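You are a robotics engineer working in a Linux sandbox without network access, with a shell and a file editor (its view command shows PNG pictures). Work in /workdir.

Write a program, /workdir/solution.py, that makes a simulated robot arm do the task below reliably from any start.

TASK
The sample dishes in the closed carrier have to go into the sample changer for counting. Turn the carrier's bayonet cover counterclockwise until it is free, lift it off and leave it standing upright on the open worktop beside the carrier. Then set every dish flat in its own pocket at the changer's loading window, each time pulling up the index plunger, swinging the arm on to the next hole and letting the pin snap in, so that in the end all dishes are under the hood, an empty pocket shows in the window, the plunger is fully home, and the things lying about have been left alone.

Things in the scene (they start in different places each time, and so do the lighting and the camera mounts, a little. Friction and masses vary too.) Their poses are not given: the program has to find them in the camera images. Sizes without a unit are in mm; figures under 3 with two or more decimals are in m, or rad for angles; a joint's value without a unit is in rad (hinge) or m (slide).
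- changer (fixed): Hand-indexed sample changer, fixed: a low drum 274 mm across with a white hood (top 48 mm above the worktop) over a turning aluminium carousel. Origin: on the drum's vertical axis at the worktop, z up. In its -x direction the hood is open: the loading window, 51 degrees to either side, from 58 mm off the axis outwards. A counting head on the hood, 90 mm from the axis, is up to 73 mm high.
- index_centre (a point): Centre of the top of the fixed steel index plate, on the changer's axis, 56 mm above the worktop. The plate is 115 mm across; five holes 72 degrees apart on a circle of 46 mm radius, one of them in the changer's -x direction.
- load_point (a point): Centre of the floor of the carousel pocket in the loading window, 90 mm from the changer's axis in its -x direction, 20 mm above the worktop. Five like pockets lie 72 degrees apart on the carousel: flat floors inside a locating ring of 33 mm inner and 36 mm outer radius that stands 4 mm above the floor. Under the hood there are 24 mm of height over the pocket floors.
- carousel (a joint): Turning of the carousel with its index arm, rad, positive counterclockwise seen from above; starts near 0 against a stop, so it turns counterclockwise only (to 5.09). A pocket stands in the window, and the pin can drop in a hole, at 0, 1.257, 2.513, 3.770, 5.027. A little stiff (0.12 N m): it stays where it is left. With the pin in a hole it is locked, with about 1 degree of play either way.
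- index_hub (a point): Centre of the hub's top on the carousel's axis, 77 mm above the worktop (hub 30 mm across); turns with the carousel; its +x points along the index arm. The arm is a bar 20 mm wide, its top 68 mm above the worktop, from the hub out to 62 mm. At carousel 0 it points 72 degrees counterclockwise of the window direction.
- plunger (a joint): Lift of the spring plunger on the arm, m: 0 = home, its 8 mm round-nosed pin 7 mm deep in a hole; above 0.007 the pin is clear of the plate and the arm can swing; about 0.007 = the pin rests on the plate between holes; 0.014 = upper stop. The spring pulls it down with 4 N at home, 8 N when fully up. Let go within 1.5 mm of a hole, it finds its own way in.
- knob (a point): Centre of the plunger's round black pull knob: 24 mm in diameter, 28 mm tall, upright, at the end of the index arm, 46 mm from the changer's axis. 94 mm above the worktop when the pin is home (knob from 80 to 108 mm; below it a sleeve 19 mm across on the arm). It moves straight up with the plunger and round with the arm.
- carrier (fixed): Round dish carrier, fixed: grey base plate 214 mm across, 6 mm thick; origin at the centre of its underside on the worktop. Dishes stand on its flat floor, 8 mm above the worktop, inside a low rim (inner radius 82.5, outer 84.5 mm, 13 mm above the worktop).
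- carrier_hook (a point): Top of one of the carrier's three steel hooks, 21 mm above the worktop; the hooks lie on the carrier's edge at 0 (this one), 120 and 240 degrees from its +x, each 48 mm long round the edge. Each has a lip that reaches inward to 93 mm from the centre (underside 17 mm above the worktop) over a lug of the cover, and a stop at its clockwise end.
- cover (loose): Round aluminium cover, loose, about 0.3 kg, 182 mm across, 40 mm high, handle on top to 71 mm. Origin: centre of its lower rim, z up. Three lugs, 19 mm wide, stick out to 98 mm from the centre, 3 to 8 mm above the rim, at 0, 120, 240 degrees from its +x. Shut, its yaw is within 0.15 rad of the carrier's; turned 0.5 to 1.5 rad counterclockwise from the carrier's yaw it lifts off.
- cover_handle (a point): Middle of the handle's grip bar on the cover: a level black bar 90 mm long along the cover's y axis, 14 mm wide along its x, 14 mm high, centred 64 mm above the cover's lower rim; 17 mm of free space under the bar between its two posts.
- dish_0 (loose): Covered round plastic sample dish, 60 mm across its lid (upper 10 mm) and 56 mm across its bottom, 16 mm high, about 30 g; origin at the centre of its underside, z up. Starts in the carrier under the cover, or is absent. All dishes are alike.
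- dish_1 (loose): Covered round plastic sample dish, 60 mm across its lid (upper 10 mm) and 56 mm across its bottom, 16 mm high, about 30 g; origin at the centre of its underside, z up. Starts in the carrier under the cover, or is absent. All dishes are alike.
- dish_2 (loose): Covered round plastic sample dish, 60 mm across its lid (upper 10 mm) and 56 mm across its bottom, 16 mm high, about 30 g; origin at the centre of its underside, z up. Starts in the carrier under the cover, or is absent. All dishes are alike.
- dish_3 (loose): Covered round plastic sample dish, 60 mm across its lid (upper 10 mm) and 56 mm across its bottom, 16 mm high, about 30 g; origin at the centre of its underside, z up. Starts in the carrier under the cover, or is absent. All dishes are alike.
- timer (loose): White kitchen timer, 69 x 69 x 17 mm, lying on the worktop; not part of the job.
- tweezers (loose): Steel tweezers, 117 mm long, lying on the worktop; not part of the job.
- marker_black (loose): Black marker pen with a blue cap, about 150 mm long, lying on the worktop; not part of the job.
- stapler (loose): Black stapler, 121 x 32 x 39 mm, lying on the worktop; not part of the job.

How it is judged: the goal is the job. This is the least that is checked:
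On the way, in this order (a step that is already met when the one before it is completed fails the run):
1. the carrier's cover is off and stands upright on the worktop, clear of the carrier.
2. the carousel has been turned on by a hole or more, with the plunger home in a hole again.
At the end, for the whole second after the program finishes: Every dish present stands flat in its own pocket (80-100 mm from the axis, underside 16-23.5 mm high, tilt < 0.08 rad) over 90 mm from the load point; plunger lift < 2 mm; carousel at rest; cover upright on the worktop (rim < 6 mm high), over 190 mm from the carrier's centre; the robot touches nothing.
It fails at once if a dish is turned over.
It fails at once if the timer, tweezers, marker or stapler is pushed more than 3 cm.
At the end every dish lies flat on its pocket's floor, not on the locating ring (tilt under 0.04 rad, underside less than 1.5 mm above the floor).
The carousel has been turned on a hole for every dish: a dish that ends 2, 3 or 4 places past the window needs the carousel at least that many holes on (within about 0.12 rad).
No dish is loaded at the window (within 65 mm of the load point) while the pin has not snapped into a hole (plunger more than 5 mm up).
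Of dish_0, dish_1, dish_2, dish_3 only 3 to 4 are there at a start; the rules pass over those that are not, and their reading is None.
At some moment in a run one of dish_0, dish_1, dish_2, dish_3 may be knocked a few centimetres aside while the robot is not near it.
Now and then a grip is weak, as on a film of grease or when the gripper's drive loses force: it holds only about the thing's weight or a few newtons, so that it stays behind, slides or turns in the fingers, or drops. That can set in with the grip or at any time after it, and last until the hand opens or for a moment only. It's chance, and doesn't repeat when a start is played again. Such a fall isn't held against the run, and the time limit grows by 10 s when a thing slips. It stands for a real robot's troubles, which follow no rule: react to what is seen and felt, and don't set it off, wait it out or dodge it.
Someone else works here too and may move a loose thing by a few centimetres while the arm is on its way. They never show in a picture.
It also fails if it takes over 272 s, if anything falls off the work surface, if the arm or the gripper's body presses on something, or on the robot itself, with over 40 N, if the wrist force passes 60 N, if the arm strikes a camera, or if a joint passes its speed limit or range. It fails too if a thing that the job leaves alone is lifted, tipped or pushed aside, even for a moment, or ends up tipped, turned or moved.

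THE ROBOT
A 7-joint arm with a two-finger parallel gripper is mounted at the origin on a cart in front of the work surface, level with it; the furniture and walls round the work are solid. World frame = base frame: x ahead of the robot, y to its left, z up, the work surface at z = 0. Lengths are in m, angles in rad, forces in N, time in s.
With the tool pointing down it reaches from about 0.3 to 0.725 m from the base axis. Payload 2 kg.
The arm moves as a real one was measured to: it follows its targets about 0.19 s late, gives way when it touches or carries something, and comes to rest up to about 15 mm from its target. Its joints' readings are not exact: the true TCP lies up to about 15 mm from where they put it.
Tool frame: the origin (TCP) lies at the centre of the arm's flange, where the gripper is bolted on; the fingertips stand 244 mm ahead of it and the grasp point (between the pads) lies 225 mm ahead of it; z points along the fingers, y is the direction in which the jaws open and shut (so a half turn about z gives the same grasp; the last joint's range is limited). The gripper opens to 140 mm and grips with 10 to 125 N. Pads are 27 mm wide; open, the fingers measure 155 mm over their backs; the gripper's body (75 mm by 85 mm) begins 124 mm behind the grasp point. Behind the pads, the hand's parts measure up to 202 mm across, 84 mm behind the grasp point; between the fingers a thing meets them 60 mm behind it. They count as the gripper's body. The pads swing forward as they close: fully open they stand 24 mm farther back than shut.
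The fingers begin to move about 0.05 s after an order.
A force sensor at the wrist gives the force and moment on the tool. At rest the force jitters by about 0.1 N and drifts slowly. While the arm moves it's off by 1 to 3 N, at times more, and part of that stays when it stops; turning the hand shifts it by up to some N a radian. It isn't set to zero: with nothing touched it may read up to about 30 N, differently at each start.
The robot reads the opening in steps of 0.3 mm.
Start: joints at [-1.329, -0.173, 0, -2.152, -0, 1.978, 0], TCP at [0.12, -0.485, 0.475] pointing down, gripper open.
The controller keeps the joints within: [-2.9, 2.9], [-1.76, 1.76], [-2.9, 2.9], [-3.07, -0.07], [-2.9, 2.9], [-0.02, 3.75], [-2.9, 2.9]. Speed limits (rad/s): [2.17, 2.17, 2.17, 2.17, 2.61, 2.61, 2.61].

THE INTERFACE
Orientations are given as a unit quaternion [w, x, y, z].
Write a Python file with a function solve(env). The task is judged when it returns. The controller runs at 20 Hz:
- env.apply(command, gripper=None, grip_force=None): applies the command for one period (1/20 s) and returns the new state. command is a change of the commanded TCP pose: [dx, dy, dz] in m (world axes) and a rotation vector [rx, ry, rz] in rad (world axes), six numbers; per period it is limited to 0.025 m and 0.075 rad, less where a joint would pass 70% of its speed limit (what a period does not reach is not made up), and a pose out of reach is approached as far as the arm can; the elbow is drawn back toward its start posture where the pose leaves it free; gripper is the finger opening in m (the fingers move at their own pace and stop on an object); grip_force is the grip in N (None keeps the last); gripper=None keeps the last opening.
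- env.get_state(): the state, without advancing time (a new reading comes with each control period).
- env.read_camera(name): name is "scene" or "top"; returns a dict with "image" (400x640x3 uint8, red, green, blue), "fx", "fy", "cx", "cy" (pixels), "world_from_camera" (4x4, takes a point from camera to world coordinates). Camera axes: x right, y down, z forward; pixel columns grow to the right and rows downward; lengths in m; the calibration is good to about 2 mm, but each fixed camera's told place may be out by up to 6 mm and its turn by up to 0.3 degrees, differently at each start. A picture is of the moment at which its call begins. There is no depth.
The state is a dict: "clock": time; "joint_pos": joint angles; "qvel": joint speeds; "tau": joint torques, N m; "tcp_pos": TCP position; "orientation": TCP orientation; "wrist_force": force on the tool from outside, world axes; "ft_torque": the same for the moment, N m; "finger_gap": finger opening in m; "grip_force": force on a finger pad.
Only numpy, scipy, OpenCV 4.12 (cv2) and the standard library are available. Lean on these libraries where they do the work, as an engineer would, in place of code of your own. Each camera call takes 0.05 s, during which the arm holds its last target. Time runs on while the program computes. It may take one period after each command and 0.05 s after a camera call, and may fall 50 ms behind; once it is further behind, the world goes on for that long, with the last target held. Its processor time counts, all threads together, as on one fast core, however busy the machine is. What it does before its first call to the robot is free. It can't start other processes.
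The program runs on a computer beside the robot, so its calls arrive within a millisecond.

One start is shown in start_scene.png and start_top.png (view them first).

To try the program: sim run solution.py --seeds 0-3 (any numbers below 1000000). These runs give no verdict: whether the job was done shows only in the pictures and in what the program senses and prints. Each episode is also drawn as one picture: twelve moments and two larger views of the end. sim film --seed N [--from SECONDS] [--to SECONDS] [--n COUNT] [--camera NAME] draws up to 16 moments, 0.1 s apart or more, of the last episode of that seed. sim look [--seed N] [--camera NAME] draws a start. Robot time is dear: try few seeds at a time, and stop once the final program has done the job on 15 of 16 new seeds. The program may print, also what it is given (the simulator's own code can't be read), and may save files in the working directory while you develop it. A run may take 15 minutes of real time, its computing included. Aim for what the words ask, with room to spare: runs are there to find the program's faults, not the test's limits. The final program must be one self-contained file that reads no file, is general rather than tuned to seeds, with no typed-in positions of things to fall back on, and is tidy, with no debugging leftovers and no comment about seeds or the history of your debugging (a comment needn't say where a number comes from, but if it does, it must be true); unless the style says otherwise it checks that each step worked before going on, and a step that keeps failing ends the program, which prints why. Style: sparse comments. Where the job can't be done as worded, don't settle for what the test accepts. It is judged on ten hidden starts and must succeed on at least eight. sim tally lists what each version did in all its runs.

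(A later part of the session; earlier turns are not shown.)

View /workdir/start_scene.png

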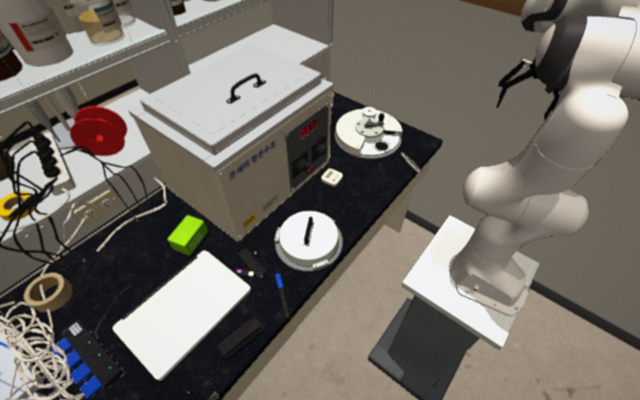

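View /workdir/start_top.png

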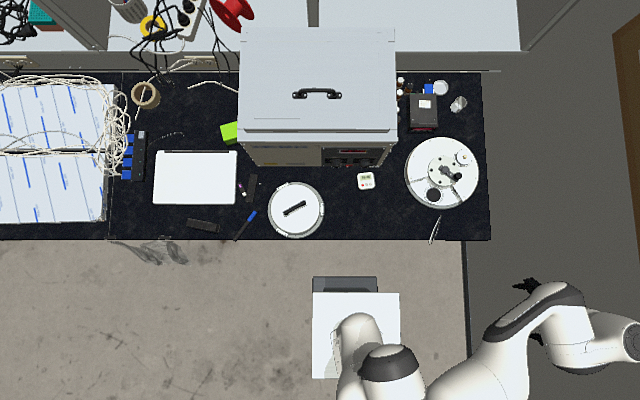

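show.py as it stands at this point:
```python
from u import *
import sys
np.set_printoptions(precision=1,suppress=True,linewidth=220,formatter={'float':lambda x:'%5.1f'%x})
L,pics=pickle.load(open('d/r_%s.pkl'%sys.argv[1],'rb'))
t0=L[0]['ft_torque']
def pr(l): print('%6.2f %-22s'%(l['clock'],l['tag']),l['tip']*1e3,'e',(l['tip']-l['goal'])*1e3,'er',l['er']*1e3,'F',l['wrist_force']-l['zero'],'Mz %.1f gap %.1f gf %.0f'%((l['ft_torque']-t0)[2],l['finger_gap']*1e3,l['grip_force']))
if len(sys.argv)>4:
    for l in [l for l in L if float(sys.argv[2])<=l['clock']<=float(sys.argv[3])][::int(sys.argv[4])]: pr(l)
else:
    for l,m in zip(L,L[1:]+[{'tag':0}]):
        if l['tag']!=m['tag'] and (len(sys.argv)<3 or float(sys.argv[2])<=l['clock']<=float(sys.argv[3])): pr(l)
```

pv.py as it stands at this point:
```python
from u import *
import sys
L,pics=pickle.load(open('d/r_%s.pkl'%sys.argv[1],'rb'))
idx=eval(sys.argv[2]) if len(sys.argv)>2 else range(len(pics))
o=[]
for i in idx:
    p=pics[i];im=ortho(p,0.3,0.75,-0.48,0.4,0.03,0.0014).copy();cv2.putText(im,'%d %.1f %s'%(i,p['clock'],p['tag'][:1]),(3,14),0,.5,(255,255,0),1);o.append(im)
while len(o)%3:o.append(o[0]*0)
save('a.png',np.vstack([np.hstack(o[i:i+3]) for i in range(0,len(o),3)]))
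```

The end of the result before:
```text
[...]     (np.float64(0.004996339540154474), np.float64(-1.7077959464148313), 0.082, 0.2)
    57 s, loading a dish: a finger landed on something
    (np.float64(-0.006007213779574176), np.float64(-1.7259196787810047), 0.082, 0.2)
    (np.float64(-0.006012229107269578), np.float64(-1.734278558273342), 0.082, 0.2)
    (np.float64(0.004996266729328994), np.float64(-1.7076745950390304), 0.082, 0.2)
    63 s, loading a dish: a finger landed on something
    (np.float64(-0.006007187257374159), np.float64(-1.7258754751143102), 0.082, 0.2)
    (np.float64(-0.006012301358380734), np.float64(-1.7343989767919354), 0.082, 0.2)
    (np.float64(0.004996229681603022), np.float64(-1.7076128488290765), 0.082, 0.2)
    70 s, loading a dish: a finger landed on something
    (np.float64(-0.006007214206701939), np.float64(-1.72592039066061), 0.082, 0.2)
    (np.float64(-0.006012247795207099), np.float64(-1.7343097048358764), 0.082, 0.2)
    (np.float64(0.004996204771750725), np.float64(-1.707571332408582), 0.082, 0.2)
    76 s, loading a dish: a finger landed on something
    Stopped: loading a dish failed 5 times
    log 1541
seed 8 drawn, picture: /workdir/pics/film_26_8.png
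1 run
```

```bash
cd /workdir; python3 show.py 1541 46.5 51.5 2; python3 pv.py 1541 "[0,2,3,4,5,6]"
```

View /workdir/a.png

```text
 46.52 stand_back:586/move    [388.7 -22.0 131.1] e [ 22.8 -24.2  -1.3] er [ -4.5  -5.6 -12.5] F [  1.3   1.7  -1.1] Mz -0.1 gap -0.0 gf 0
 46.62 stand_back:586/move    [378.3  -6.2 131.0] e [ 18.4 -18.5  -1.4] er [ -2.8  -1.9 -12.0] F [ -0.0   1.6   0.2] Mz -0.0 gap -0.0 gf 0
 46.72 stand_back:586/move    [368.3   6.3 131.2] e [ 12.2 -12.2  -1.2] er [ -2.7  -3.0 -11.1] F [  0.4   3.3  -0.6] Mz -0.1 gap -0.0 gf 0
 46.82 stand_back:586/move    [361.6  14.1 131.8] e [  6.7  -6.6  -0.5] er [ -2.7  -1.3 -10.6] F [ -0.4   1.4  -0.3] Mz -0.0 gap -0.0 gf 0
 47.07 pick:863/move          [356.1  17.6 132.6] e [ -0.4  -4.9   0.4] er [  8.0 -14.7 -14.2] F [  0.9  -1.5   0.2] Mz -0.1 gap 9.8 gf 0
 47.17 pick:863/move          [356.7  18.3 132.0] e [ -4.4  -9.5   0.5] er [ 11.8 -29.6 -24.6] F [  1.8  -2.2   0.8] Mz -0.1 gap 34.8 gf 0
 47.27 pick:863/move          [360.5  23.0 130.6] e [ -8.1 -13.4   0.2] er [  9.4 -32.1 -38.2] F [  0.2  -2.0  -0.3] Mz -0.1 gap 59.7 gf 0
 47.37 pick:863/move          [365.5  30.2 129.6] e [-13.3 -17.7   0.5] er [  6.8 -29.3 -53.5] F [  1.0  -1.8  -0.4] Mz -0.0 gap 81.5 gf 0
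 47.47 pick:863/move          [372.4  39.2 129.3] e [-18.6 -22.7   1.9] er [  3.8 -24.8 -67.3] F [  0.8  -3.3  -0.2] Mz -0.0 gap 81.8 gf 0
 47.57 pick:863/move          [382.0  49.8 129.7] e [-22.9 -27.8   4.3] er [  4.1 -19.0 -78.1] F [  0.2  -1.7  -0.5] Mz -0.1 gap 81.8 gf 0
 47.67 pick:863/move          [393.4  62.6 129.3] e [-26.2 -31.9   5.9] er [  6.6 -14.0 -86.0] F [  1.9  -2.6   0.2] Mz -0.0 gap 81.8 gf 0
 47.77 pick:863/move          [406.4  78.2 128.2] e [-28.3 -33.5   6.9] er [  7.1 -11.1 -90.2] F [  0.0  -2.0  -0.8] Mz -0.1 gap 81.8 gf 0
 47.87 pick:863/move          [420.2  96.6 126.6] e [-29.3 -32.0   7.4] er [  1.3 -10.9 -89.7] F [  1.7  -0.7  -0.1] Mz -0.0 gap 81.8 gf 0
 47.97 pick:863/move          [434.2 113.0 124.6] e [-29.1 -31.3   7.3] er [  5.2 -13.4 -88.8] F [  1.3   0.9  -0.0] Mz -0.0 gap 81.8 gf 0
 48.07 pick:863/move          [448.4 128.4 122.4] e [-27.1 -29.9   6.8] er [  9.2   4.3 -82.5] F [  0.0  -2.2   0.1] Mz -0.0 gap 81.8 gf 0
 48.17 pick:863/move          [459.9 143.3 119.8] e [-25.7 -26.6   5.6] er [ 11.1  10.4 -73.4] F [  0.5  -2.8   1.0] Mz -0.0 gap 81.8 gf 0
 48.27 pick:863/move          [471.3 157.3 118.3] e [-21.9 -21.2   5.1] er [  9.1  11.2 -61.4] F [ -0.3  -2.1   1.0] Mz -0.0 gap 81.8 gf 0
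 48.37 pick:863/move          [483.1 170.0 117.2] e [-14.8 -13.9   4.7] er [  2.0  12.5 -47.0] F [ -0.5  -1.8   0.9] Mz -0.0 gap 81.8 gf 0
 48.47 pick:863/move          [492.3 179.3 115.2] e [ -7.2  -6.3   2.9] er [ -5.7  10.0 -30.1] F [  0.8  -0.5   0.9] Mz -0.0 gap 81.8 gf 0
 48.62 pick:868/lower         [499.5 186.4 111.6] e [  0.1   0.8   1.4] er [-12.0   3.2 -12.7] F [ -0.1  -1.4  -0.8] Mz -0.0 gap 81.8 gf 0
 48.72 pick:868/lower         [500.4 187.0 109.3] e [  0.9   1.4   5.0] er [-10.9   0.2  -8.8] F [ -1.5  -1.8  -1.1] Mz -0.1 gap 81.8 gf 0
 48.82 pick:868/lower         [499.7 185.4 107.0] e [  0.3  -0.2  12.0] er [ -5.0  -1.3  -5.7] F [ -0.7  -1.8  -0.1] Mz -0.1 gap 81.8 gf 0
 48.92 pick:868/lower         [499.6 184.5 103.4] e [  0.2  -1.2  19.8] er [ -0.6  -0.0  -3.8] F [ -1.6  -2.0   0.1] Mz -0.0 gap 81.8 gf 0
 49.02 pick:868/lower         [500.0 184.3  96.3] e [  0.5  -1.3  25.1] er [  0.8   4.0  -3.7] F [ -0.6  -1.7  -0.4] Mz -0.0 gap 81.8 gf 0
 49.12 pick:868/lower         [499.8 184.0  85.2] e [  0.4  -1.6  26.2] er [  1.1   5.9  -3.9] F [ -0.5  -1.1  -0.6] Mz -0.0 gap 81.8 gf 0
 49.22 pick:868/lower         [499.2 183.5  71.9] e [ -0.2  -2.1  23.3] er [  1.0   4.7  -3.9] F [ -0.1  -1.9  -1.5] Mz -0.0 gap 81.8 gf 0
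 49.32 pick:868/lower         [498.7 183.3  58.6] e [ -0.8  -2.4  17.8] er [  0.3   1.9  -3.7] F [ -0.9  -1.0  -1.0] Mz -0.1 gap 81.8 gf 0
 49.42 pick:868/lower         [498.6 183.8  47.6] e [ -0.8  -1.8  10.8] er [ -1.5  -1.4  -3.7] F [  0.3  -0.0  -0.7] Mz -0.0 gap 81.8 gf 0
 49.52 pick:870/settle        [498.3 184.3  39.3] e [ -1.1  -1.3   3.1] er [ -3.0  -4.1  -3.7] F [ -1.0  -1.7  -1.9] Mz -0.1 gap 81.8 gf 0
 49.62 pick:870/settle        [496.9 183.9  34.6] e [ -2.6  -1.7  -1.7] er [ -0.9  -9.3  -3.2] F [ -0.2  -1.3  -2.2] Mz -0.0 gap 81.8 gf 0
 49.72 pick:870/settle        [497.0 183.9  34.4] e [ -2.4  -1.7  -1.9] er [  0.9  -8.5  -3.0] F [ -0.7  -1.1  -1.1] Mz -0.1 gap 81.8 gf 0
 49.82 pick:870/settle        [498.7 185.2  35.3] e [ -0.7  -0.5  -0.9] er [ -0.2  -3.3  -3.0] F [ -0.6  -1.2  -0.5] Mz -0.0 gap 81.8 gf 0
 49.92 pick:870/settle        [499.6 186.0  35.7] e [  0.2   0.4  -0.5] er [ -1.5  -0.2  -2.9] F [ -0.8  -1.1  -0.5] Mz -0.0 gap 81.8 gf 0
 50.02 pick:871/lower         [499.5 186.0  35.6] e [  0.1   0.3   0.1] er [ -0.7  -0.1  -3.0] F [ -0.1  -0.1  -0.3] Mz -0.0 gap 81.8 gf 0
 50.12 pick:871/lower         [499.6 185.6  35.5] e [  0.2  -0.0   2.1] er [  0.2   0.0  -2.7] F [ -0.2  -0.3  -0.5] Mz -0.0 gap 81.8 gf 0
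 50.22 pick:871/lower         [500.1 185.4  35.5] e [  0.6  -0.2   5.3] er [  0.1   1.2  -1.6] F [ -0.4  -0.7   0.2] Mz -0.0 gap 81.8 gf 0
 50.32 pick:871/lower         [500.6 185.4  34.7] e [  1.2  -0.2   8.3] er [  0.1   2.8  -0.8] F [ -0.2   0.0   0.3] Mz -0.0 gap 81.8 gf 0
 50.42 pick:871/lower         [500.9 185.5  32.4] e [  1.5  -0.2   9.7] er [  0.2   4.0  -0.5] F [  0.2  -0.3   0.6] Mz -0.0 gap 81.8 gf 0
 50.52 pick:871/lower         [500.6 185.4  28.6] e [  1.2  -0.2   9.1] er [  0.2   3.9  -0.5] F [  0.4  -0.1   0.1] Mz -0.0 gap 81.8 gf 0
 50.62 pick:871/lower         [500.3 185.4  24.2] e [  0.9  -0.3   6.8] er [  0.0   2.9  -0.5] F [ -0.1  -0.4  -0.6] Mz -0.0 gap 81.8 gf 0
 50.72 pick:871/lower         [500.6 185.6  22.1] e [  1.1  -0.0   5.4] er [ -0.5   3.6  -1.1] F [ -7.4  -2.1  10.7] Mz 0.1 gap 82.2 gf 5
 50.82 let_go:576/rise        [500.7 185.7  22.3] e [  0.1   0.0  -2.2] er [  0.3   4.3  -1.8] F [  2.7   0.0  -3.6] Mz -0.0 gap 81.8 gf 4
 50.92 let_go:576/rise        [500.9 185.9  23.3] e [  0.3   0.3  -8.3] er [ -0.7   4.7  -0.2] F [  7.1   1.5 -11.4] Mz -0.0 gap 81.8 gf 0
 51.02 let_go:576/rise        [501.7 187.2  25.3] e [  1.1   1.6 -17.5] er [ -4.9   3.9   1.4] F [  6.6   2.1 -11.9] Mz -0.0 gap 81.8 gf 0
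 51.12 let_go:576/rise        [502.3 187.3  30.4] e [  1.7   1.7 -26.7] er [ -5.2   0.9   2.1] F [  6.8   2.4 -11.5] Mz -0.0 gap 81.8 gf 0
 51.22 let_go:576/rise        [502.4 187.8  40.0] e [  1.9   2.1 -33.1] er [ -3.5  -1.5   2.1] F [  7.5   2.8 -12.4] Mz -0.0 gap 81.8 gf 0
 51.32 let_go:576/rise        [501.8 188.0  54.0] e [  1.2   2.4 -35.5] er [ -1.8  -1.9   1.9] F [  7.9   1.6 -11.0] Mz -0.0 gap 81.8 gf 0
 51.42 let_go:576/rise        [501.7 187.3  71.3] e [  1.2   1.7 -33.5] er [  0.7   0.1   2.1] F [  6.7   3.2 -11.4] Mz -0.0 gap 81.8 gf 0
```

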